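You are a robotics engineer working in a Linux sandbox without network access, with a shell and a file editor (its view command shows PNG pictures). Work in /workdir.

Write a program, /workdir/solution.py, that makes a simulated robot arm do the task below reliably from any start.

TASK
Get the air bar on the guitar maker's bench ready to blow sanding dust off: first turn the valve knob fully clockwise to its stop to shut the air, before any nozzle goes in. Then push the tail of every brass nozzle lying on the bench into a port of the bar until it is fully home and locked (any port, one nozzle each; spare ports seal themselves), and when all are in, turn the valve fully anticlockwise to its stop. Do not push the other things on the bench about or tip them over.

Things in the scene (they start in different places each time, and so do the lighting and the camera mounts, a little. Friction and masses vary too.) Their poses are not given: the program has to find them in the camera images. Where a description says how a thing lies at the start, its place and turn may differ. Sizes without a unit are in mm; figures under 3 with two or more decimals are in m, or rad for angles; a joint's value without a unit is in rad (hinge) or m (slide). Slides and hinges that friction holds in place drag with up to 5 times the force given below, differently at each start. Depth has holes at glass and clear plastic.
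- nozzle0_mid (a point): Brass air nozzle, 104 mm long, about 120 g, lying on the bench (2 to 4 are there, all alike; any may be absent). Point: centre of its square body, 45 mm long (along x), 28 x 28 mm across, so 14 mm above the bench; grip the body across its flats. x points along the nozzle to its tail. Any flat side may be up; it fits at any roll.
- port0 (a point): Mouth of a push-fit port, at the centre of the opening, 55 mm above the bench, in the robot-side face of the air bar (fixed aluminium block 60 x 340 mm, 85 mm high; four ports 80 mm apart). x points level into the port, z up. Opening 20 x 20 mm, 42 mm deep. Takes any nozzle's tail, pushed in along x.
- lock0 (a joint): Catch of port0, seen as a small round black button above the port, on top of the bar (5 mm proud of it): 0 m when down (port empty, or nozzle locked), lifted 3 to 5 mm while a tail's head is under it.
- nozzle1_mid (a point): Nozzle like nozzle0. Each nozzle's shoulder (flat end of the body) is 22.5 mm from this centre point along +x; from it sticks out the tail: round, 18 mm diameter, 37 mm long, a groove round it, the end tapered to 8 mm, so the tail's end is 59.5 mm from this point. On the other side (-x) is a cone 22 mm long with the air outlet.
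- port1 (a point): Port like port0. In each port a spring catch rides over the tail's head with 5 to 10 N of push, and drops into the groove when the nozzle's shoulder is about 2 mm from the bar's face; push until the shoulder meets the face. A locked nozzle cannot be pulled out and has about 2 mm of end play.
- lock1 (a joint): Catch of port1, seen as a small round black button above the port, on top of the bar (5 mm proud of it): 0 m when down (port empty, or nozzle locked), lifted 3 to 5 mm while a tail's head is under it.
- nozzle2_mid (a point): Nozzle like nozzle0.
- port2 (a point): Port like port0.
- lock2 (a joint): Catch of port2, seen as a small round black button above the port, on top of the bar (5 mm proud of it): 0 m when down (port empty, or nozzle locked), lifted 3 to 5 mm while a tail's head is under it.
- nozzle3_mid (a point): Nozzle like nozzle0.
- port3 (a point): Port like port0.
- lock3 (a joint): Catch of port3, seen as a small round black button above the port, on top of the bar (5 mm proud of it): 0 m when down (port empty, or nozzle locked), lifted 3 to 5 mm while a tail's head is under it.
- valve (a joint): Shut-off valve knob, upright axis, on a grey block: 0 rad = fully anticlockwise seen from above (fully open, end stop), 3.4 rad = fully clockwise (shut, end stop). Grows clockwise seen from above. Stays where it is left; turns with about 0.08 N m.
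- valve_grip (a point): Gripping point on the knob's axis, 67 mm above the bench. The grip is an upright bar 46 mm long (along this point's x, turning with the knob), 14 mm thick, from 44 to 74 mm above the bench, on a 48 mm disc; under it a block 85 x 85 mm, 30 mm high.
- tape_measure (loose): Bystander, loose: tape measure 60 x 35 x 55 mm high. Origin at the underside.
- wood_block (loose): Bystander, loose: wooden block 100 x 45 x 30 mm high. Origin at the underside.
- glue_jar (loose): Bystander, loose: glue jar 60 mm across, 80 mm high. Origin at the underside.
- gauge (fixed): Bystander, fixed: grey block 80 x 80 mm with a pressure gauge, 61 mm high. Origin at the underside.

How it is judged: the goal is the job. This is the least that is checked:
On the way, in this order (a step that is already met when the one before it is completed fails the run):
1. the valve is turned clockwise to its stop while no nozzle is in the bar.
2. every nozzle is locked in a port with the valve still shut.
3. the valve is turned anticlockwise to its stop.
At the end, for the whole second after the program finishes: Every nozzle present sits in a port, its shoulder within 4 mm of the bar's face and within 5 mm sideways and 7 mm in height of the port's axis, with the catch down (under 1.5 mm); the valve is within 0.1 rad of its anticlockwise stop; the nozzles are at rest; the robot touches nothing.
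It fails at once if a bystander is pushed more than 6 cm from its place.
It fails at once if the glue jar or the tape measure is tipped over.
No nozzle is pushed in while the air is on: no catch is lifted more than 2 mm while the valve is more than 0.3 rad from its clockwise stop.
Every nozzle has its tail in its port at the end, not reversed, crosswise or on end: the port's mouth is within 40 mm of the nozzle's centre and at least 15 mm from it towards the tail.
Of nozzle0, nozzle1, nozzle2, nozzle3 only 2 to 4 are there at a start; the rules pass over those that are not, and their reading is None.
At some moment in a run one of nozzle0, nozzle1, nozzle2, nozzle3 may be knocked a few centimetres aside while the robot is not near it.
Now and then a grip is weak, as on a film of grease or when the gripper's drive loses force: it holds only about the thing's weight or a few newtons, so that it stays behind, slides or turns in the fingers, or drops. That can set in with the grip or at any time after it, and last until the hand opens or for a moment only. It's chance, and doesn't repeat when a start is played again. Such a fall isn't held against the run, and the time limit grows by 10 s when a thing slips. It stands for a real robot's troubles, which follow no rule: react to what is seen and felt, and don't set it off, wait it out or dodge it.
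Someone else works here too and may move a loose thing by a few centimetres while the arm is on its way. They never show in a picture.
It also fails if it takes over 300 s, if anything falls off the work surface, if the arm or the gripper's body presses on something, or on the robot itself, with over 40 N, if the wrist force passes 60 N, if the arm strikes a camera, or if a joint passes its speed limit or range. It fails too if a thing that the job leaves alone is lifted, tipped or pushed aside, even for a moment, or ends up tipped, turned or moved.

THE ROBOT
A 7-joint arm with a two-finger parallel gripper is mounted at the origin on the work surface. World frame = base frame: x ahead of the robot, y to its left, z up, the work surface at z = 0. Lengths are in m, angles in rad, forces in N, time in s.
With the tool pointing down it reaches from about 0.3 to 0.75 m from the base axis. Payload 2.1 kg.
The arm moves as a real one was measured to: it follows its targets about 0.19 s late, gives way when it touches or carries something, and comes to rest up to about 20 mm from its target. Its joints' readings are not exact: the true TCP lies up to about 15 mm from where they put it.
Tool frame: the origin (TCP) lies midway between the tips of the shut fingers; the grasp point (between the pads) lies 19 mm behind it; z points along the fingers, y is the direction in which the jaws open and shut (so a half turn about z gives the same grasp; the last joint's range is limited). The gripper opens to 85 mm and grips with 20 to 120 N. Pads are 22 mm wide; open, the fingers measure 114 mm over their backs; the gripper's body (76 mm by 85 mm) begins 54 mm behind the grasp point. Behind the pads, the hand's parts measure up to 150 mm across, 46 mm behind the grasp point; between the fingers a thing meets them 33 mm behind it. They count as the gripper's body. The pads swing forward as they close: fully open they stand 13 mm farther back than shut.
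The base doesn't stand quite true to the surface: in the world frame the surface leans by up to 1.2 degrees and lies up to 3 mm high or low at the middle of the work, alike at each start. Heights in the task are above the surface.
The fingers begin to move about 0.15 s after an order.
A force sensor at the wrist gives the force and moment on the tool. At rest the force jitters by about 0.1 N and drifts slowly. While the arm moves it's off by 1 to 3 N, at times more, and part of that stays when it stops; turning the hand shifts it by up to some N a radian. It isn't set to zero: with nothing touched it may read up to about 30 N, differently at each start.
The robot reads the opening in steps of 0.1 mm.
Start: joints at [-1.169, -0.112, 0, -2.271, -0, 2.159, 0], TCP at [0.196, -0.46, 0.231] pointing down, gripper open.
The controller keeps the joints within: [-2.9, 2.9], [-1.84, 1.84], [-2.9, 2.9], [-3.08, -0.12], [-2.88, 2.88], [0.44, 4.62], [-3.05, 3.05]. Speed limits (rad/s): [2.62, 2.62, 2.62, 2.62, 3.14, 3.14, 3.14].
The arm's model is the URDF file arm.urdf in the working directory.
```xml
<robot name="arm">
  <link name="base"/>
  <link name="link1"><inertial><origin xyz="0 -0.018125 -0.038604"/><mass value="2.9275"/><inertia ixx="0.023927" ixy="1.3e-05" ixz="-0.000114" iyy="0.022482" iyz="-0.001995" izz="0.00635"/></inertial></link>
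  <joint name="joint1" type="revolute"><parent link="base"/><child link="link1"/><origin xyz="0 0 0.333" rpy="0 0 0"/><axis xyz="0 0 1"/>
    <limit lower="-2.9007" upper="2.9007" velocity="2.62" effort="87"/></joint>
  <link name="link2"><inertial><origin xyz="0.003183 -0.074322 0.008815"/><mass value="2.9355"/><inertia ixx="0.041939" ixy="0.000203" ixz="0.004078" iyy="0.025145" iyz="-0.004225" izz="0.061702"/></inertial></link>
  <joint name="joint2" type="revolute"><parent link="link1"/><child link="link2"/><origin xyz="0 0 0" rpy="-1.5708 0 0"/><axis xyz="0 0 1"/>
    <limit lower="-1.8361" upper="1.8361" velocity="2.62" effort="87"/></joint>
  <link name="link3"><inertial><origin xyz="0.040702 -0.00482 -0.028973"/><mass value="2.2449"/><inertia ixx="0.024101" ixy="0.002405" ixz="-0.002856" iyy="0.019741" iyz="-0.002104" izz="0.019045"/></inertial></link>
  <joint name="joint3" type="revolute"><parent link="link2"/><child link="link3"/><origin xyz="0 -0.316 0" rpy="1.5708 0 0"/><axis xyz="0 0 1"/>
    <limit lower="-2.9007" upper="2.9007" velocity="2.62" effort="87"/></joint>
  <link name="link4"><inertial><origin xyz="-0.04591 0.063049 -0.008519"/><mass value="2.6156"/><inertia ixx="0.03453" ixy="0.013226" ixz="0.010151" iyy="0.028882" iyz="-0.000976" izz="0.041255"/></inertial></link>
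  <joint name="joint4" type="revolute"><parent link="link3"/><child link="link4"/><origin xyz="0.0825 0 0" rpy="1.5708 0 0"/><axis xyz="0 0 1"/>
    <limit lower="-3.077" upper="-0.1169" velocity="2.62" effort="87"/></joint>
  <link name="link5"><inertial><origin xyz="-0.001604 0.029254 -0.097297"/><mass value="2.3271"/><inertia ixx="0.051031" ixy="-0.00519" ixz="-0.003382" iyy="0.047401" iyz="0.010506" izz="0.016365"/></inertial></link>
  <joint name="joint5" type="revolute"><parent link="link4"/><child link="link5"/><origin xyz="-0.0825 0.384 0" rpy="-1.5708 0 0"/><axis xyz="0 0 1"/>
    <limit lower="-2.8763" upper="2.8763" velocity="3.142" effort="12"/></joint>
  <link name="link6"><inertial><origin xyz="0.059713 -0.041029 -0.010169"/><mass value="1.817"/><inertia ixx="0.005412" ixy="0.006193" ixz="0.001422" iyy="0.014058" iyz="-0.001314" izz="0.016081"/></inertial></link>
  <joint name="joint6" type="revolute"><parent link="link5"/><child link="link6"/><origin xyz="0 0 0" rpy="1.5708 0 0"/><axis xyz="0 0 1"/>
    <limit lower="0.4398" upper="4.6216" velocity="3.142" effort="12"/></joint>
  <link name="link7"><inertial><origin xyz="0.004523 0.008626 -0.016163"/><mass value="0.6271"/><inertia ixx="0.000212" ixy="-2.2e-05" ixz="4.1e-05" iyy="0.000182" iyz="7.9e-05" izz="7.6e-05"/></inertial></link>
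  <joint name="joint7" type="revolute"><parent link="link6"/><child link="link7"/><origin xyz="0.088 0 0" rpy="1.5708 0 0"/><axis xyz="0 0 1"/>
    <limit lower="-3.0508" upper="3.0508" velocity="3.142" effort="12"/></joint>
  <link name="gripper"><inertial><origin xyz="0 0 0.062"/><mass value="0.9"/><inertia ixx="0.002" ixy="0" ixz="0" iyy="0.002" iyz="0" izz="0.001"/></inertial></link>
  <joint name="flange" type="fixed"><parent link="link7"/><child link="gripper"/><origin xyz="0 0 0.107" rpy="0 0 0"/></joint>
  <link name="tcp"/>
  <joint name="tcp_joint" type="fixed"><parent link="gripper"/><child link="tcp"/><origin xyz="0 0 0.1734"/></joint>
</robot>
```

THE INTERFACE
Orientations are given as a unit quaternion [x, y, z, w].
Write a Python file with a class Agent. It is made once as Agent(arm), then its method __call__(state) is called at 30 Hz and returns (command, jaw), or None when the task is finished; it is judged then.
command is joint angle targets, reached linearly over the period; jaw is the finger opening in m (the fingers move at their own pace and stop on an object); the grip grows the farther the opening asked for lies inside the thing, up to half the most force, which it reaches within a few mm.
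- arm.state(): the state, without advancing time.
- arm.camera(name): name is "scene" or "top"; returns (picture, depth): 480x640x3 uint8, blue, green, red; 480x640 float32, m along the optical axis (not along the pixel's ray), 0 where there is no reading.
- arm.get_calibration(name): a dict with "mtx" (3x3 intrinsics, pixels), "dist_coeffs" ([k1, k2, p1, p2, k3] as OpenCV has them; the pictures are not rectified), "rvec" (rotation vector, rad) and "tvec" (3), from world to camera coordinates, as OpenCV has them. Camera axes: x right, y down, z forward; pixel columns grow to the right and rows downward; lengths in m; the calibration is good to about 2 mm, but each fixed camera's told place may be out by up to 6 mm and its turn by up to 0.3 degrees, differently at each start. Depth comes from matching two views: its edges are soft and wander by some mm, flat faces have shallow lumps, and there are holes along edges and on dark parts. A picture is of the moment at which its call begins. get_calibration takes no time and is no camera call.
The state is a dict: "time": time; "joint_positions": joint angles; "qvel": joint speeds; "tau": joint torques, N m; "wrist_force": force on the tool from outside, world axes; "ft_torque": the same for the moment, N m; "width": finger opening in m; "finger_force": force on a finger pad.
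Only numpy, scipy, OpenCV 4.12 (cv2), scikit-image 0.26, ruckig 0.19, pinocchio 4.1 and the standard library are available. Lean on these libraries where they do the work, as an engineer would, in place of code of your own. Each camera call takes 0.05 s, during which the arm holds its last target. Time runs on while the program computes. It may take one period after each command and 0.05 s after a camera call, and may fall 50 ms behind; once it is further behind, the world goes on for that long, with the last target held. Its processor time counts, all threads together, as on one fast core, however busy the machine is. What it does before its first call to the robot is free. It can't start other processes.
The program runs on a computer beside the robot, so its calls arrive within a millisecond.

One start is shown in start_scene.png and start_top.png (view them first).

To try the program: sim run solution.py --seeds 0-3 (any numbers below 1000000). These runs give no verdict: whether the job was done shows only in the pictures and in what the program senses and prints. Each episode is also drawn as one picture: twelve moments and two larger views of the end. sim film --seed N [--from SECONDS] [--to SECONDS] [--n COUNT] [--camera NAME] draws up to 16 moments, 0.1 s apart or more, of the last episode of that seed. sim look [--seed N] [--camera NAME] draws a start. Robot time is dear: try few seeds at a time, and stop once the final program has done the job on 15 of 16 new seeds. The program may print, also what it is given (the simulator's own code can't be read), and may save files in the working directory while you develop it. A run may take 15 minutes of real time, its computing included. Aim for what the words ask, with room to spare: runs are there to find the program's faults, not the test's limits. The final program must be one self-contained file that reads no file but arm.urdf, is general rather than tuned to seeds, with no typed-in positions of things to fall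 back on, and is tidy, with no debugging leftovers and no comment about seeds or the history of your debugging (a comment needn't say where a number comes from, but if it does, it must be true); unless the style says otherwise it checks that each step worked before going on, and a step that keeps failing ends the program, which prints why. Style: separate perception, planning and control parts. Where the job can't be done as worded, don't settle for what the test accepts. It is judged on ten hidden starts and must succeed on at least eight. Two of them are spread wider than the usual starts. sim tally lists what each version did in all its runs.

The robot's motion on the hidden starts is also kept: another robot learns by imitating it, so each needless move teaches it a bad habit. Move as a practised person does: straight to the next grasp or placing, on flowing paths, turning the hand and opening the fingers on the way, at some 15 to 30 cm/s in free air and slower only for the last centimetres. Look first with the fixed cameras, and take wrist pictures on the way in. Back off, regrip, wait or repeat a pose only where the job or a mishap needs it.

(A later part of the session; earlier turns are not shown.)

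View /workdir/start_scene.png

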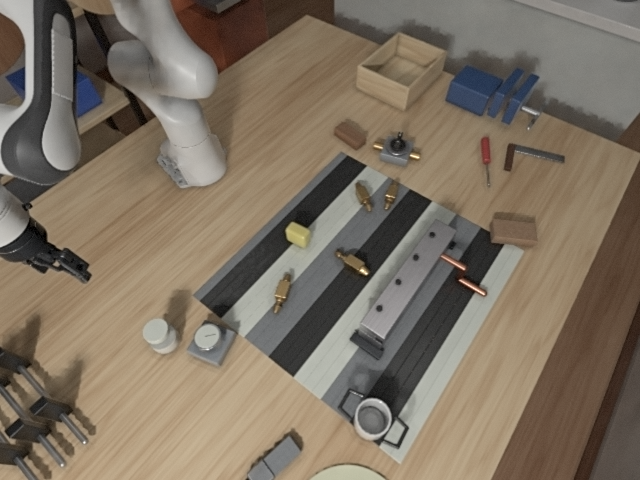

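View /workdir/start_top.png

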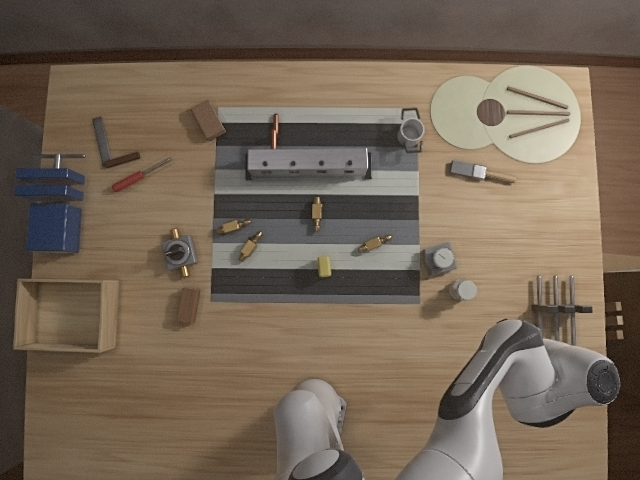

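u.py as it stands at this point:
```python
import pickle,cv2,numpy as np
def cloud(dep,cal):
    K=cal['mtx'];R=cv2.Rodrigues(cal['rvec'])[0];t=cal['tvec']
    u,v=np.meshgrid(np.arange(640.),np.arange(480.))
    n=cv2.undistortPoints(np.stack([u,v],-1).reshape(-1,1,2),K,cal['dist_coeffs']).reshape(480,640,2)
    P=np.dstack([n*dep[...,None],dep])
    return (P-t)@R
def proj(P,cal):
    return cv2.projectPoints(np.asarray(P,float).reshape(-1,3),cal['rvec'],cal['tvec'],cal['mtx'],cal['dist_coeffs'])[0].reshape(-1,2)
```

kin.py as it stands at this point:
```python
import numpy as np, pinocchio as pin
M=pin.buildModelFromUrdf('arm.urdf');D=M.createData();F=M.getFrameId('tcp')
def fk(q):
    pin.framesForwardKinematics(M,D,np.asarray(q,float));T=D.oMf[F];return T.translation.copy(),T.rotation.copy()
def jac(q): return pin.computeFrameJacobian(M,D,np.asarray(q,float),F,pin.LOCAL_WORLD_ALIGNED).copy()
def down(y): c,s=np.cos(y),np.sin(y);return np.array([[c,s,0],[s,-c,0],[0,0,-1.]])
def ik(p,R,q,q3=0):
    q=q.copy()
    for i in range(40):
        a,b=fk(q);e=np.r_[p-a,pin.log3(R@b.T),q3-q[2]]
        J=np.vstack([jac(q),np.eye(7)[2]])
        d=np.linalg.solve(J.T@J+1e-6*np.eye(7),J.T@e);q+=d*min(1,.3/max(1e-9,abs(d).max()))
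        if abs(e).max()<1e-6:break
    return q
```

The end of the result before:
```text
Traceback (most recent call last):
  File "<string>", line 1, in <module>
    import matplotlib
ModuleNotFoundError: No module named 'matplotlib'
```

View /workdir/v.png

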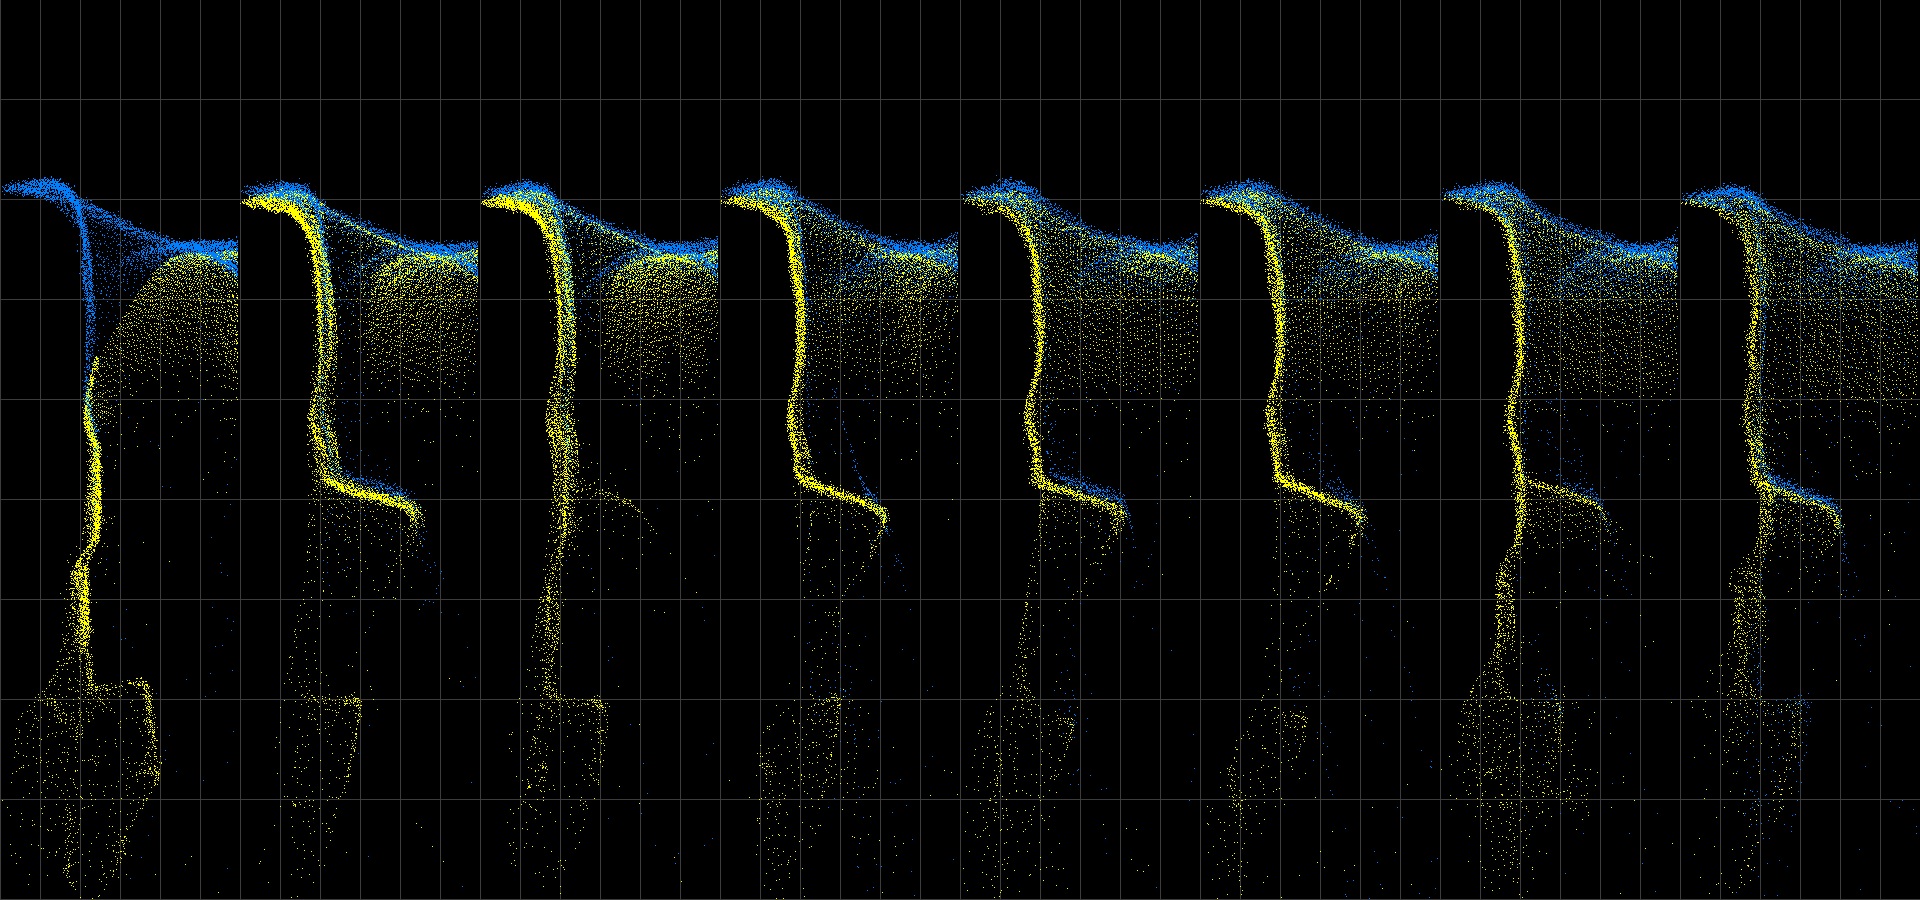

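```bash
cd /workdir; cat > v4.py <<'E'
from u import *; from kin import *
np.set_printoptions(precision=3,suppress=True,linewidth=200)
log,pics,cal=pickle.load(open('data/ex1.pkl','rb'))
t=np.array([s['time'] for s,_ in log]);q=np.array([s['joint_positions'] for s,_ in log]);v=np.array([s['qvel'] for s,_ in log]);c=np.array([r[0] for _,r in log]);tau=np.array([s['tau'] for s,_ in log])
print(np.unique(np.round(np.diff(t),3)))
a=np.gradient(v,t,axis=0)
e=c[:-1]-q[1:];v=v[1:];a=a[1:]
for j in range(7):
    m=abs(v[:,j])>.02
    if m.sum()<10: continue
    A=np.c_[v[m,j],np.sign(v[m,j]),np.ones(m.sum()),a[m,j]];x=np.linalg.lstsq(A,e[m,j],rcond=None)[0];print(j,x,np.std(e[m,j]-A@x))
g=np.array([pin.computeGeneralizedGravity(M,D,x).copy() for x in q[1:]]);r=tau[1:]-g
print(r[::25]); print(np.std(np.diff(q[65:75],axis=0),axis=0)*1000, v[70:75])
for P in [(.45,-.3,.05),(.55,.35,.05),(.38,.3,.05)]:
    q0=np.array([0,.3,0,-2.2,0,2.5,0.])
    for s in (0,.3,.6,.9,1.2):
        q0=ik(np.array(P),down(0),q0,s);print(P,q0)
E
python3 v4.py
```

```bash
cd /workdir; cat > v5.py <<'E'
from u import *
from scipy import ndimage as ni
def bench(P):
    Q=P.reshape(-1,3);Q=Q[(Q[:,0]>.2)&(Q[:,0]<.8)&(abs(Q[:,1])<.45)&(abs(Q[:,2])<.02)]
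    A=np.c_[Q[:,:2],np.ones(len(Q))];m=np.ones(len(Q),bool)
    for i in range(5):
        c=np.linalg.lstsq(A[m],Q[m,2],rcond=None)[0];r=Q[:,2]-A@c;m=abs(r)<2.5*r[m].std()
    return c
rows=[]
for k in range(12):
  d=pickle.load(open(f'data/g{k}.pkl','rb'));col=[]
  for n in('top','scene'):
    cal=d[n+'_cal'];im,dep=d[n][0];P=cloud(dep,cal);c=bench(P);z=P[...,2]-P[...,:2]@c[:2]-c[2]
    if n=='top':
        m=(dep>0)&(z>.058)&(z<.085)&(P[...,0]>.25)&(P[...,0]<.7)&(abs(P[...,1])<.5)
        l,N=ni.label(ni.binary_opening(m,np.ones((2,2))));best=None
        for i in range(1,N+1):
            s=l==i
            if 25<s.sum()<220:
                ctr=P[s].mean(0);g=im[s].mean()
                if best is None or g<best[0]: best=(g,ctr)
        ctr=best[1];print(k,ctr)
    X,Y=np.meshgrid(np.linspace(.08,-.08,240),np.linspace(.08,-.08,240),indexing='ij')
    W=np.dstack([X+ctr[0],Y+ctr[1],0*X]);W[...,2]=W[...,:2]@c[:2]+c[2]+.074
    uv=proj(W,cal).reshape(240,240,2).astype('f4')
    cc=cv2.applyColorMap(np.clip((z)/.09*255,0,255).astype('u1'),cv2.COLORMAP_TURBO);cc[dep==0]=0
    col+=[cv2.remap(cv2.convertScaleAbs(im,alpha=1.5),uv,None,cv2.INTER_CUBIC),cv2.remap(cc,uv,None,cv2.INTER_NEAREST)]
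  rows.append(np.hstack(col))
cv2.imwrite('v.png',np.vstack([np.hstack(rows[i:i+2]) for i in range(0,12,2)]))
E
python3 v5.py
```

View /workdir/v.png

```text
[0.033 0.133]
0 [0.163 0.01  0.    0.018] 0.0028199472611495427
1 [ 0.229  0.015 -0.012  0.029] 0.011096871978136767
2 [-0.059  0.    -0.001  0.034] 0.0005876785324128075
3 [ 0.246  0.015 -0.003  0.023] 0.008779155790277925
5 [ 0.143  0.027 -0.005  0.014] 0.008996055253218851
6 [ 0.188  0.019 -0.001  0.012] 0.006719189216120288
[[ 0.381 -0.309  0.385  0.068 -0.001  0.016 -0.025]
 [ 0.978  1.242  1.043 -0.864  0.145  0.811 -0.388]
 [-0.57  -2.146 -0.599  2.106 -0.08   1.005 -0.369]
 [ 0.285 -0.83  -0.054  1.681 -0.186  0.806 -0.419]
 [ 0.254 -2.628 -0.015  1.652 -0.039 -0.848  0.419]
 [ 0.314  0.575  0.023 -0.573 -0.083 -0.53   0.348]
 [-0.037 -0.444 -0.334 -0.018  0.156  0.974  0.435]
 [ 1.502 -0.949  1.012 -0.324 -0.246  0.894 -0.552]
 [ 0.839 -1.131  0.658 -0.807  0.104  0.802 -0.361]
 [-0.009 -1.127 -0.116  0.171 -0.072  0.854 -0.358]
 [ 0.65  -1.06   0.297 -0.192 -0.21   0.821 -0.444]
 [-1.001  2.094 -0.744  0.815  0.222  0.787  0.399]
 [-0.516 -0.563 -0.752  1.37   0.239  0.614  0.421]
 [ 0.028  0.685 -0.015 -1.741 -0.196 -0.575 -0.463]
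 [ 0.451 -0.432  0.754  0.445 -0.223  0.808 -0.449]
 [ 1.185 -2.77   1.1   -0.734 -0.003 -0.897 -0.388]
 [-0.27  -1.382 -0.703  0.16  -0.145  1.036 -0.425]
 [ 1.906 -2.391  0.568  3.084  0.148  0.526  0.634]
 [-0.973 -1.375 -1.134  0.884  0.037 -0.956  0.28 ]]
[0.004 0.004 0.003 0.024 0.006 0.005 0.043] [[-0.     0.001 -0.     0.    -0.     0.    -0.001]
 [ 0.    -0.     0.    -0.001 -0.001 -0.    -0.   ]
 [-0.001 -0.001  0.     0.001 -0.     0.    -0.001]
 [ 0.     0.001 -0.     0.     0.     0.    -0.001]
 [-0.    -0.     0.001 -0.001 -0.001  0.001  0.   ]]
(0.45, -0.3, 0.05) [-0.588  0.312  0.    -2.257 -0.     2.569 -0.588]
(0.45, -0.3, 0.05) [-0.897  0.327  0.3   -2.254 -0.174  2.561 -0.466]
(0.45, -0.3, 0.05) [-1.205  0.382  0.6   -2.244 -0.375  2.531 -0.327]
(0.45, -0.3, 0.05) [-1.504  0.509  0.9   -2.221 -0.642  2.45  -0.149]
(0.45, -0.3, 0.05) [-1.766  0.806  1.2   -2.179 -1.014  2.227  0.069]
(0.55, 0.35, 0.05) [ 0.567  0.574  0.    -1.813 -0.     2.387  0.567]
(0.55, 0.35, 0.05) [ 0.292  0.598  0.3   -1.808 -0.241  2.37   0.717]
(0.55, 0.35, 0.05) [ 0.029  0.677  0.6   -1.792 -0.501  2.313  0.873]
(0.55, 0.35, 0.05) [-0.207  0.836  0.9   -1.765 -0.796  2.192  1.031]
(0.55, 0.35, 0.05) [-0.384  1.104  1.2   -1.732 -1.131  1.973  1.168]
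(0.38, 0.3, 0.05) [ 0.668  0.187 -0.    -2.455 -0.     2.643  0.668]
(0.38, 0.3, 0.05) [ 0.354  0.197  0.3   -2.454 -0.12   2.639  0.754]
(0.38, 0.3, 0.05) [ 0.038  0.231  0.6   -2.449 -0.265  2.625  0.857]
(0.38, 0.3, 0.05) [-0.281  0.317  0.9   -2.434 -0.479  2.583  1.008]
(0.38, 0.3, 0.05) [-0.593  0.57   1.2   -2.393 -0.864  2.419  1.265]
```

```text
0 [ 0.62009698 -0.34708764  0.07376448]
1 [ 0.47392767 -0.38606902  0.06292449]
2 [ 0.43709422 -0.30329512  0.06777472]
3 [ 0.58741501 -0.31026734  0.06661773]
4 [ 0.47577366 -0.2924167   0.06661396]
5 [0.40798836 0.42744679 0.06494799]
6 [0.42165006 0.41431287 0.06508368]
7 [ 0.5542343  -0.28221925  0.06598211]
8 [0.45586612 0.26202572 0.06750119]
9 [0.5526157  0.39294525 0.06461462]
10 [ 0.50030587 -0.37060765  0.06708991]
11 [0.41808605 0.26605092 0.07004059]
```

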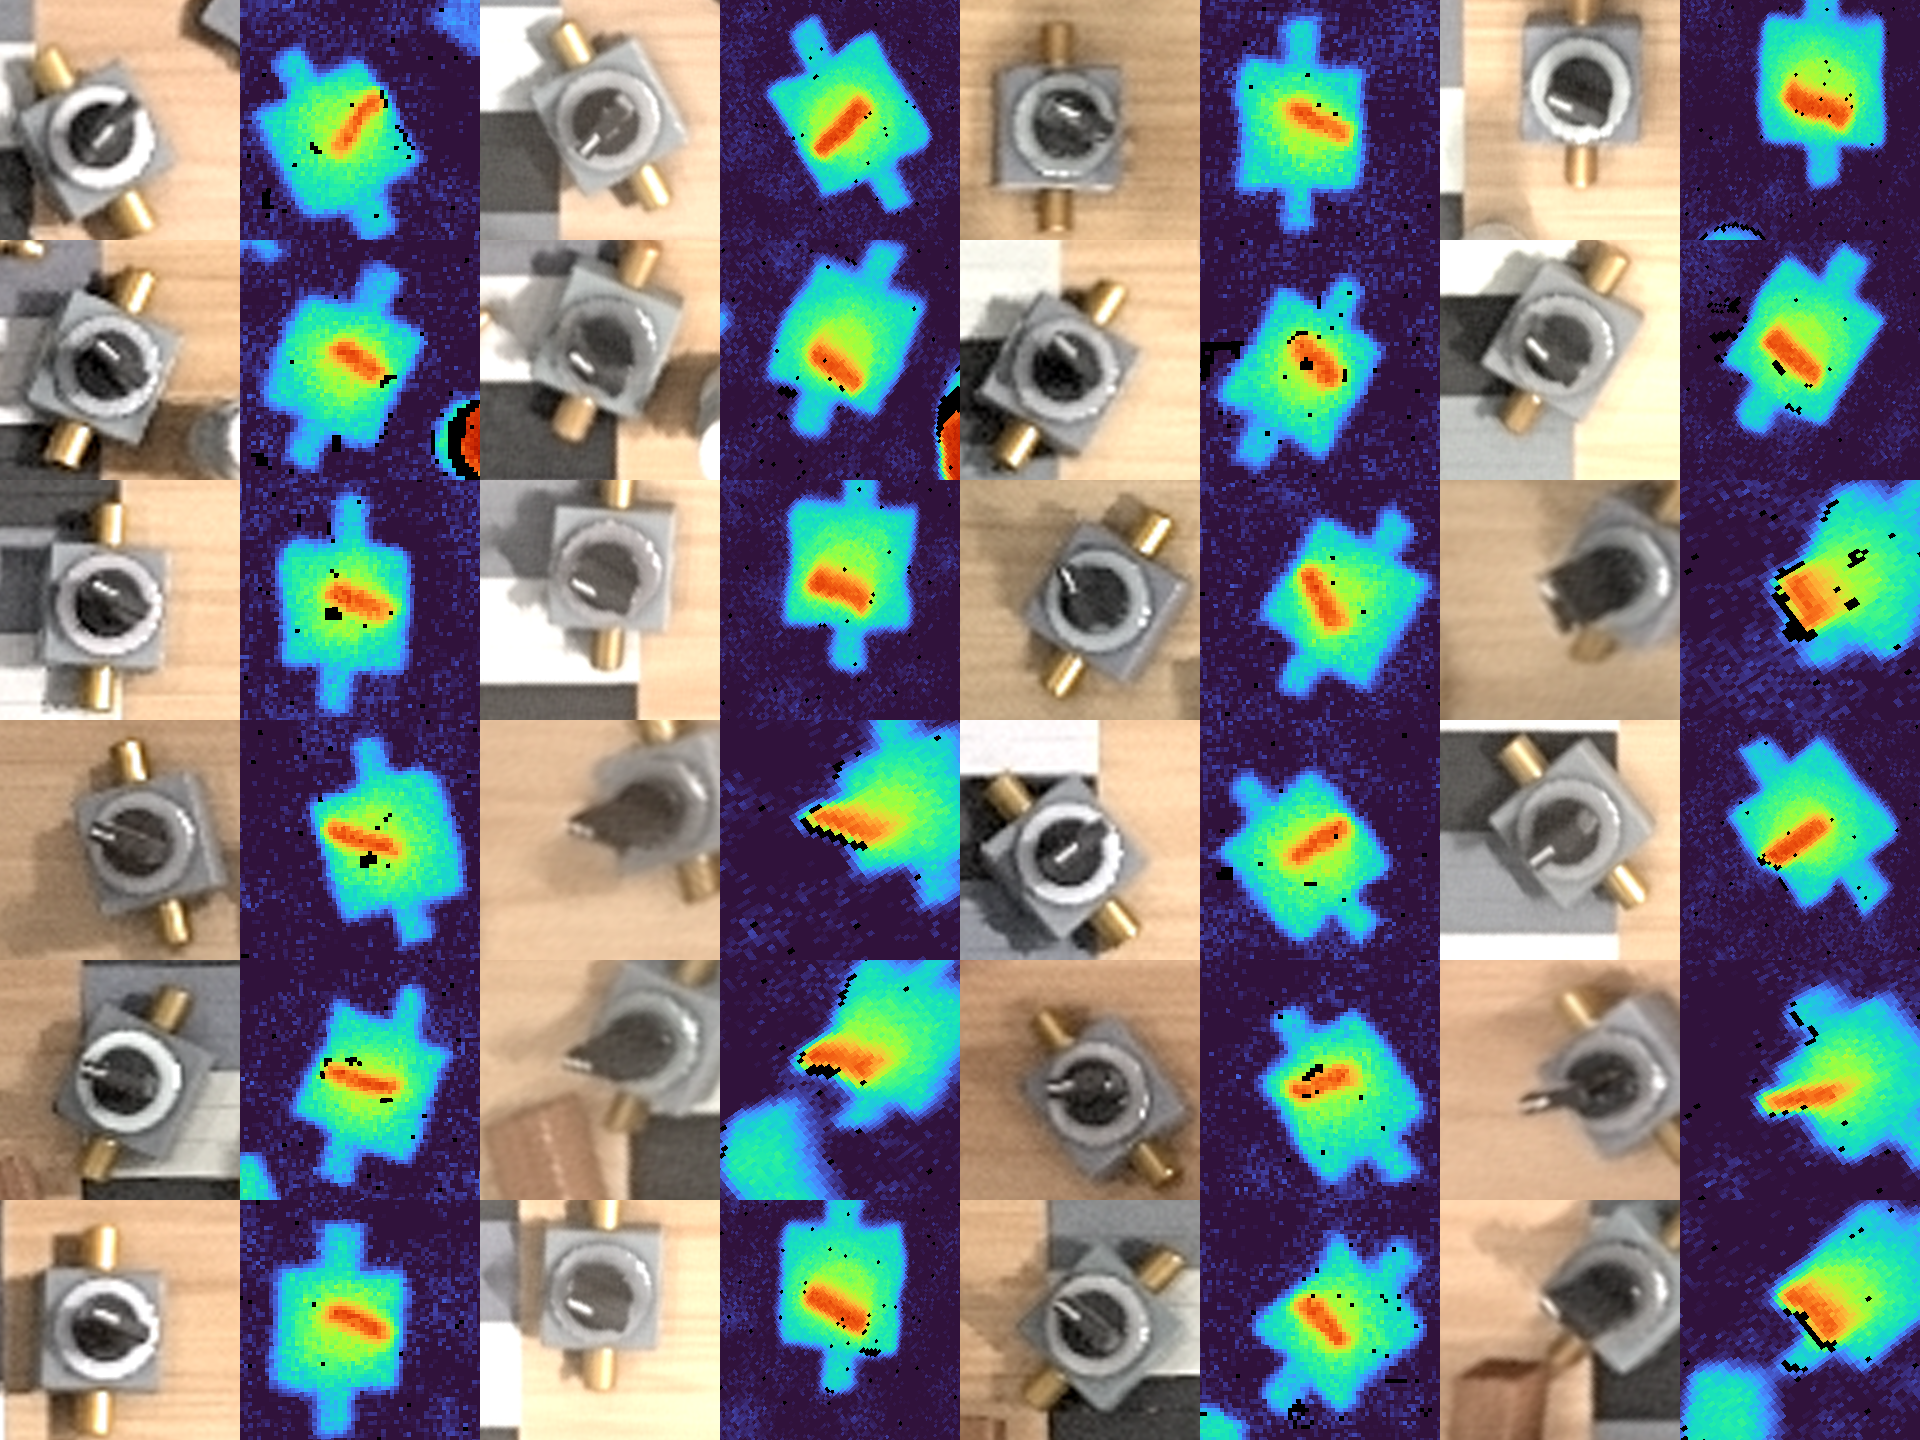

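```bash
cd /workdir; mkdir -p src; cat > src/a_head.py <<'E'
"""Air bar: shut the valve, push every nozzle into a port, open the valve.

All places are in the bench frame: the world frame, levelled so that the bench
is z = 0.  Both cameras and the arm are registered to it while the job runs.

Parts: perception, planning, control, and the job that strings them together.
"""
from dataclasses import dataclass

import cv2
import numpy as np
import pinocchio as pin
from scipy import ndimage
from scipy.optimize import least_squares
from scipy.spatial.transform import Rotation

cv2.setNumThreads(1)

# Sizes of the things, m and rad.
BAR_HEIGHT, BUTTON_HEIGHT, PORT_HEIGHT, PORT_PITCH = 0.085, 0.088, 0.055, 0.080
BUTTON_TO_FACE = 0.016
NOZZLE_WIDTH, SHOULDER, TAIL_END, CONE_END = 0.028, 0.0225, 0.0595, 0.0445
KNOB_WIDTH, KNOB_TOP, DISC_TOP, VALVE_TRAVEL = 0.014, 0.074, 0.044, 3.4
UP = np.array([0.0, 0.0, 1.0])


class JobError(Exception):
    """A step has failed for good; the message says why."""


def wrap(angle, period=2 * np.pi):
    return (angle + period / 2) % period - period / 2


def heading(yaw):
    """Level unit vector at this yaw."""
    return np.array([np.cos(yaw), np.sin(yaw), 0.0])


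def turn_z(yaw):
    return pin.exp3(yaw * UP)


E
cat > src/b_perc.py <<'E'
# --------------------------------------------------------------------------
# Perception
# --------------------------------------------------------------------------

class Camera:
    """A fixed camera and its pose in the bench frame."""

    def __init__(self, arm, name):
        self.arm, self.name = arm, name
        cal = arm.get_calibration(name)
        self.mtx, self.dist = np.asarray(cal["mtx"]), np.asarray(cal["dist_coeffs"])
        self.pose = pin.SE3(cv2.Rodrigues(np.asarray(cal["rvec"], float))[0],
                            np.asarray(cal["tvec"], float).ravel()).inverse()
        self.told_pose = self.pose.copy()
        x, y = cv2.initInverseRectificationMap(self.mtx, self.dist, None, np.eye(3),
                                               (640, 480), cv2.CV_32FC1)
        self.own_rays = np.dstack([x, y, np.ones_like(x)])
        self.shift(pin.SE3.Identity())

    def shift(self, motion):
        """Correct the camera's pose by a rigid motion."""
        self.pose = motion * self.pose
        self.origin = self.pose.translation.astype(np.float32)
        self.rays = cv2.transform(self.own_rays, self.pose.rotation)

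    def project(self, points):
        local = (np.reshape(points, (-1, 3)) - self.origin) @ self.pose.rotation
        flat = local[:, :2] / local[:, 2:]
        r2 = (flat ** 2).sum(1, keepdims=True)
        flat = flat * (1 + r2 * (self.dist[0] + r2 * (self.dist[1] + r2 * self.dist[4])))
        return flat * np.diag(self.mtx)[:2] + self.mtx[:2, 2]

    def window(self, centre, radius):
        """Pixel slices that hold a ball."""
        u, v = self.project(centre)[0]
        r = 1.15 * radius * self.mtx[0, 0] / ((centre - self.origin) @ self.pose.rotation[:, 2])
        return (slice(int(np.clip(v - r, 0, 478)), int(np.clip(v + r, 2, 480))),
                slice(int(np.clip(u - r, 0, 638)), int(np.clip(u + r, 2, 640))))

    def shoot(self):
        joints = np.array(self.arm.state()["joint_positions"])
        return View(self, *self.arm.camera(self.name), joints)


@dataclass
class View:
    """One picture, with the joint readings of its moment."""
    camera: Camera
    colour: np.ndarray
    depth: np.ndarray
    joints: np.ndarray

    def points(self, window=np.s_[:, :]):
        """Bench-frame point of each pixel, NaN where there is no depth."""
        depth = self.depth[window]
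        depth = np.where(depth > 0, depth, np.float32(np.nan))
        return self.camera.origin + self.camera.rays[window] * depth[..., None]

    def at_height(self, height, window=np.s_[:, :]):
        """Where each pixel's ray meets a level plane."""
        rays, origin = self.camera.rays[window], self.camera.origin
        return origin[:2] + rays[..., :2] * ((height - origin[2]) / rays[..., 2:])

    def grey(self, window):
        return self.colour[window].mean(-1, dtype=np.float32)


def within_reach(points):
    radius = np.hypot(points[..., 0], points[..., 1])
    return (points[..., 0] > 0.15) & (radius > 0.22) & (radius < 0.88) & (abs(points[..., 1]) < 0.6)


def blobs(mask, smallest):
    """Boolean-mask components, each as (window, mask within the window)."""
    count, labels, stats, _ = cv2.connectedComponentsWithStats(mask.astype(np.uint8))
    for label in range(1, count):
        x, y, w, h, area = stats[label]
        if area >= smallest:
            window = np.s_[y:y + h, x:x + w]
            yield window, labels[window] == label


def long_axis(xy):
    """Centre, yaw and extents (along, across) of a set of level points."""
    centre = xy.mean(0)
    axes = np.linalg.eigh(np.cov(xy.T))[1][:, ::-1]
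    return centre.astype(float), np.arctan2(axes[1, 0], axes[0, 0]), np.ptp((xy - centre) @ axes, axis=0)


def in_frame(xy, x, y, yaw):
    """Coordinates along and across a level frame."""
    dx, dy = xy[..., 0] - x, xy[..., 1] - y
    return dx * np.cos(yaw) + dy * np.sin(yaw), dy * np.cos(yaw) - dx * np.sin(yaw)


def soft_box(along, across, half_length, half_width, blur=0.003):
    """1 inside a rectangle, 0 outside, with edges as soft as the depth's."""
    return 0.25 * ((1 + np.tanh((half_length - abs(along)) / blur))
                   * (1 + np.tanh((half_width - abs(across)) / blur)))


def level_camera(view):
    """Fit the bench's plane and correct the camera so that it is z = 0."""
    points = view.points(np.s_[::4, ::4]).reshape(-1, 3).astype(float)
    points = points[within_reach(points) & (abs(points[:, 1]) < 0.45) & (abs(points[:, 2]) < 0.025)]
    middle = np.r_[points[:, :2].mean(0), 0.0]
    basis = np.c_[(points - middle)[:, :2], np.ones(len(points))]
    keep = np.ones(len(points), bool)
    for _ in range(5):
        plane = np.linalg.lstsq(basis[keep], points[keep, 2], rcond=None)[0]
        misfit = points[:, 2] - basis @ plane
        keep = abs(misfit) < 2.5 * misfit[keep].std()
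    tilt = pin.exp3(np.array([-plane[1], plane[0], 0.0]))
    view.camera.shift(pin.SE3(tilt, middle - tilt @ (middle + plane[2] * UP)))


def dark_spot(view, guess, radius):
    """Centre of a dark spot on a lighter level ground, or None if hidden."""
    window = view.camera.window(guess, radius + 0.01)
    xy, grey, height = view.at_height(guess[2], window), view.grey(window), view.points(window)[..., 2]
    centre = guess[:2]
    for _ in range(4):
        distance = np.linalg.norm(xy - centre, axis=-1)
        inside = distance < radius
        if inside.sum() < 10 or (height[inside] > guess[2] + 0.045).any():
            return None
        dark, light = np.percentile(grey[inside], 5), np.median(grey[inside & (distance > 0.85 * radius)])
        weight = np.clip((0.8 * light + 0.2 * dark - grey[inside]) / (0.6 * (light - dark) + 1e-3), 0, 1)
        if light < 1.25 * dark or weight.sum() < 2:
            return None
        centre = weight @ xy[inside] / weight.sum()
    return np.r_[centre, guess[2]]


def find_buttons(view):
    """The four catch buttons on top of the bar, from right to left."""
    points = view.points()
    top = within_reach(points) & (abs(points[..., 2] - BAR_HEIGHT) < 0.012)
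    top = cv2.morphologyEx(top.astype(np.uint8), cv2.MORPH_CLOSE, np.ones((3, 3), np.uint8))
    for window, mask in blobs(cv2.morphologyEx(top, cv2.MORPH_OPEN, np.ones((7, 7), np.uint8)), 800):
        centre, yaw, (length, width) = long_axis(view.at_height(BAR_HEIGHT, window)[mask])
        if abs(length - 0.34) > 0.04 or abs(width - 0.06) > 0.025:
            continue
        inward = wrap(yaw + np.pi / 2 - np.arctan2(centre[1], centre[0]), np.pi) + np.arctan2(centre[1], centre[0])
        row = np.r_[centre, BUTTON_HEIGHT] - (0.03 - BUTTON_TO_FACE) * heading(inward)
        buttons = [dark_spot(view, row + k * PORT_PITCH * heading(inward + np.pi / 2), 0.012)
                   for k in (-1.5, -0.5, 0.5, 1.5)]
        if all(button is not None for button in buttons):
            return np.array(buttons)
    raise JobError(f"the {view.camera.name} camera does not show the air bar's four buttons")


def row_yaw(buttons):
    """Direction into the ports, given the row of buttons."""
    along = np.array([-3, -1, 1, 3]) @ buttons
    return np.arctan2(-along[0], along[1])


@dataclass
class Bar:
    yaw: float            # direction into the ports
    mouths: np.ndarray    # centres of the four openings
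    buttons: np.ndarray


def register_cameras(views):
    """Level the cameras, make them agree on the bar, and return the bar."""
    for view in views:
        level_camera(view)
    rows = [find_buttons(view) for view in views]
    middle, yaw = np.mean(rows, axis=(0, 1)), np.mean([row_yaw(row) for row in rows])
    for view, row in zip(views, rows):
        turn = turn_z(yaw - row_yaw(row))
        view.camera.shift(pin.SE3(turn, middle - turn @ row.mean(0)))
    buttons = middle + np.outer(np.arange(4) - 1.5, PORT_PITCH * heading(yaw + np.pi / 2))
    mouths = buttons - BUTTON_TO_FACE * heading(yaw) + (PORT_HEIGHT - BUTTON_HEIGHT) * UP
    return Bar(yaw, mouths, buttons)


@dataclass
class Valve:
    centre: np.ndarray    # the knob's axis, at bench level
    knob_yaw: float       # of the grip, up to a half turn
    block_yaw: float      # of the pipe stubs, up to a half turn


def fit_knob(view, centre):
    """Yaw of the valve's grip and the misfit of its shape, about this axis."""
    window = view.camera.window(centre + KNOB_TOP * UP, 0.04)
    xy, height = view.at_height(KNOB_TOP - 0.005, window), view.points(window)[..., 2]
    near = (np.linalg.norm(xy - centre[:2], axis=-1) < 0.032) & np.isfinite(height)
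    xy, raised = xy[near], np.clip((height[near] - 0.052) / 0.018, 0, 1)
    if near.sum() < 60 or raised.sum() < 10:
        return 0.0, np.inf

    def misfit(pose):
        return soft_box(*in_frame(xy, *pose), 0.023, 0.008) - raised

    start = min(((*centre[:2], yaw) for yaw in np.arange(0, np.pi, np.pi / 8)),
                key=lambda pose: np.square(misfit(pose)).sum())
    fit = least_squares(misfit, start, x_scale=[0.01, 0.01, 0.5], method="lm", xtol=1e-3, ftol=1e-3)
    return fit.x[2], np.sqrt(np.mean(fit.fun ** 2))


def find_valve(view):
    """The valve: a thin dark grip that stands on a square block with two pipe stubs."""
    points = view.points()
    found = []
    for window, mask in blobs(within_reach(points) & (abs(points[..., 2] - KNOB_TOP) < 0.015), 20):
        if mask.sum() > 250:
            continue
        centre, _, (length, width) = long_axis(points[window][mask][:, :2])
        if not (0.025 < length < 0.065 and width < 0.032):
            continue
        centre = dark_spot(view, np.r_[centre, DISC_TOP + 0.003], 0.031)
        if centre is None:
            continue
        centre[2] = 0.0
        window = view.camera.window(centre, 0.085)
        xy, height = view.at_height(0.022, window), view.points(window)[..., 2]
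        distance = np.linalg.norm(xy - centre[:2], axis=-1)
        ring = (distance > 0.03) & (distance < 0.075) & np.isfinite(height)
        xy, raised = xy[ring], np.clip(height[ring] / 0.026, 0, 1)

        def block_misfit(yaw):
            along, across = in_frame(xy, *centre[:2], yaw)
            shape = np.maximum(soft_box(along, across, 0.0425, 0.0425), soft_box(along, across, 0.072, 0.011))
            return np.sqrt(np.mean((shape - raised) ** 2))

        block_yaw = min(np.arange(0, np.pi, 0.04), key=block_misfit)
        knob_yaw, knob_misfit = fit_knob(view, centre)
        found.append((knob_misfit + block_misfit(block_yaw), Valve(centre, knob_yaw, block_yaw)))
    misfit, valve = min(found, key=lambda item: item[0], default=(np.inf, None))
    return valve if misfit < 0.6 else None


@dataclass
class Nozzle:
    centre: np.ndarray
    yaw: float            # towards the tail
    misfit: float = 0.0


def nozzle_relief(along, across):
    """Height above the bench that the depth shows of a lying nozzle."""
    return (0.028 * soft_box(along, across, SHOULDER, 0.0145, 0.004)
            + 0.022 * soft_box(along + 0.033, across, 0.0115, 0.009, 0.004)
            + 0.015 * soft_box(along - 0.031, across, 0.0085, 0.007, 0.004)
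            + 0.020 * soft_box(along - 0.049, across, 0.0095, 0.008, 0.004))


def fit_nozzle(view, centre, yaws):
    """Best fit of a lying nozzle's relief near a place; None if it is hidden or no nozzle."""
    window = view.camera.window(centre, 0.075)
    xy, height = view.at_height(0.021, window), view.points(window)[..., 2]
    along, across = in_frame(xy, *centre[:2], yaws[0])
    near = (abs(along) < 0.066) & (abs(across) < 0.026)
    seen = near & (height < 0.04)
    if seen.sum() < max(0.8 * near.sum(), 100):
        return None
    xy, height, colour = xy[seen].astype(float), height[seen], view.colour[window][seen]

    def misfit(pose):
        return nozzle_relief(*in_frame(xy, *pose)) - height

    fits = [least_squares(misfit, [*(centre - 0.005 * heading(yaw) * (len(yaws) > 1))[:2], yaw], method="lm",
                          x_scale=[0.01, 0.01, 0.3], xtol=1e-3, ftol=1e-3) for yaw in yaws]
    best = min(fits, key=lambda fit: fit.cost)
    body = soft_box(*in_frame(xy, *best.x), 0.018, 0.009) > 0.5
    rms = np.sqrt(np.mean(best.fun ** 2))
    if body.sum() < 15 or not is_brass(np.median(colour[body], axis=0)) or rms > 0.0062:
        return None
    return Nozzle(np.r_[best.x[:2], NOZZLE_WIDTH / 2], wrap(best.x[2]), rms)


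def is_brass(colour):
    blue, green, red = np.moveaxis(np.asarray(colour, np.float32), -1, 0)
    return (red - blue > 0.22 * red) & (green - blue > 0.42 * (red - blue))


def find_nozzles(view, window=np.s_[:, :]):
    """Nozzles that lie on the bench in full view."""
    points = view.points(window)
    height = points[..., 2]
    raised = within_reach(points) & (height > 0.015) & (height < 0.038) & is_brass(view.colour[window])
    cores = cv2.morphologyEx(raised.astype(np.uint8), cv2.MORPH_OPEN, np.ones((3, 3), np.uint8))
    nozzles = []
    for part, mask in blobs(cores, 50):
        centre, yaw, (length, width) = long_axis(points[part][mask][:, :2])
        if not (0.04 < length < 0.23 and 0.018 < width < 0.12):
            continue
        if length < 0.115 and width < 0.045:
            guesses = [(centre, yaw)]
        else:                                 # perhaps two that touch
            xy = points[part][mask][:, :2]
            halves = in_frame(xy, *centre, yaw)[int(length < 0.115)] > 0
            guesses = [long_axis(xy[half])[:2] for half in (halves, ~halves)]
        for centre, yaw in guesses:
            nozzle = fit_nozzle(view, np.r_[centre, 0.02], (yaw, yaw + np.pi))
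            if nozzle and all(np.linalg.norm(nozzle.centre - other.centre) > 0.02 for other in nozzles):
                nozzles.append(nozzle)
    return nozzles


E
cat > off.py <<'E'
import pickle,time,sys
exec(open('src/a_head.py').read()+open('src/b_perc.py').read())
np.set_printoptions(precision=1,suppress=True,linewidth=200)
class Fake:
    def __init__(s,cal): s.cal=cal
    def get_calibration(s,n): return s.cal[n]
def load(k):
    d=pickle.load(open(f'data/g{k}.pkl','rb'));a=Fake({n:d[n+'_cal'] for n in('scene','top')})
    return [View(Camera(a,n),*d[n][0],d['st']['joint_positions']) for n in('scene','top')]
E
cat > t1.py <<'E'
from off import *
for k in range(12):
    vs=load(k);t=time.time();bar=register_cameras(vs);t1=time.time()
    print('==',k,bar.mouths.mean(0)*1e3,round(bar.yaw,3),'%.3f'%(t1-t))
    for v in vs:
        b=find_buttons(v);P=v.points();al,ac=in_frame(P,*bar.buttons.mean(0)[:2],bar.yaw);m=(abs(ac)<.15)&(al>.008)&(al<.03)&(P[...,2]>.07)
        xy=v.at_height(.085);al,ac=in_frame(xy,*bar.buttons.mean(0)[:2],bar.yaw);mm=(abs(ac)<.15)&(abs(al)<.08)&(P[...,2]>.075)
        print('  btn',((b-bar.buttons)[:,:2]*1e3).ravel(),'h %.1f mid %.1f'%(np.nanmean(P[m][:,2])*1e3,al[mm].mean()*1e3),'shift',(v.camera.pose.translation-v.camera.told_pose.translation)*1e3)
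    for v in vs:
        t=time.time();va=find_valve(v);print('  valve',va and (va.centre*1e3,round(wrap(va.knob_yaw,np.pi),2),round(va.block_yaw,2),round((va.knob_yaw-va.block_yaw)%np.pi,2)),'%.3f'%(time.time()-t))
    for v in vs:
        t=time.time();ns=find_nozzles(v);print('  ','%.3f'%(time.time()-t),*['%s %.2f (%.1f)'%(n.centre[:2]*1e3,n.yaw,n.misfit*1e3) for n in sorted(ns,key=lambda n:n.centre[1])])
E
OMP_NUM_THREADS=1 python3 t1.py | sed 's/np.float64//g;s/array//g'
```

```text
Traceback (most recent call last):
  File "/workdir/t1.py", line 3, in <module>
    vs=load(k);t=time.time();bar=register_cameras(vs);t1=time.time()
                                 ~~~~~~~~~~~~~~~~^^^^
  File "<string>", line 213, in register_cameras
  File "<string>", line 193, in find_buttons
off.JobError: the scene camera does not show the air bar's four buttons
```

```bash
cd /workdir; python3 - <<'E'
s=open('src/b_perc.py').read()
a=s.index("        x, y = cv2.initInv");b=s.index("        self.shift(pin.SE3.Identity())")
s=s[:a]+'''        pixels = np.mgrid[:640, :480].T.reshape(-1, 1, 2).astype(np.float32)
        flat = cv2.undistortPoints(pixels, self.mtx, self.dist).reshape(480, 640, 2)
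        self.own_rays = np.dstack([flat, np.ones((480, 640), np.float32)])
'''+s[b:]
open('src/b_perc.py','w').write(s)
E
OMP_NUM_THREADS=1 python3 t1.py | sed 's/np.float64//g;s/array//g'
```

```text
Traceback (most recent call last):
  File "/workdir/t1.py", line 3, in <module>
    vs=load(k);t=time.time();bar=register_cameras(vs);t1=time.time()
                                 ~~~~~~~~~~~~~~~~^^^^
  File "<string>", line 213, in register_cameras
  File "<string>", line 193, in find_buttons
off.JobError: the scene camera does not show the air bar's four buttons
```

```bash
cd /workdir; cat > t2.py <<'E'
from off import *
np.set_printoptions(precision=3)
for view in load(0):
    level_camera(view);points=view.points();print(points.shape,points.dtype)
    top = within_reach(points) & (abs(points[..., 2] - BAR_HEIGHT) < 0.012)
    top = cv2.morphologyEx(top.astype(np.uint8), cv2.MORPH_CLOSE, np.ones((3, 3), np.uint8))
    for window, mask in blobs(cv2.morphologyEx(top, cv2.MORPH_OPEN, np.ones((7, 7), np.uint8)), 800):
        centre, yaw, (length, width) = long_axis(view.at_height(BAR_HEIGHT, window)[mask]);print(centre,yaw,length,width)
        inward = wrap(yaw + np.pi / 2,np.pi)
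        row = np.r_[centre, BUTTON_HEIGHT] - (0.03 - BUTTON_TO_FACE) * heading(inward)
        for k in (-1.5, -0.5, 0.5, 1.5):
            g=row + k * PORT_PITCH * heading(inward + np.pi / 2);print(g,dark_spot(view,g,.012),dark_spot(view,g,.015))
E
python3 t2.py
```

```text
(480, 640, 3) float32
[0.66  0.015] 1.4150489597157265 0.3408232758627531 0.06412002682235105
[ 0.628 -0.102  0.088] None [ 0.628 -0.084  0.088]
[ 0.64  -0.023  0.088] None [ 0.64  -0.005  0.088]
[0.652 0.056 0.088] None [0.653 0.074 0.088]
[0.665 0.135 0.088] None [0.665 0.153 0.088]
(480, 640, 3) float32
[0.663 0.031] 1.412025354686604 0.3290513060158204 0.0634054795388735
[ 0.63  -0.085  0.088] [ 0.633 -0.081  0.088] [ 0.633 -0.081  0.088]
[ 0.643 -0.006  0.088] [ 0.646 -0.003  0.088] [ 0.646 -0.003  0.088]
[0.655 0.073 0.088] [0.658 0.075 0.088] [0.658 0.075 0.088]
[0.668 0.152 0.088] [0.671 0.154 0.088] [0.671 0.154 0.088]
```

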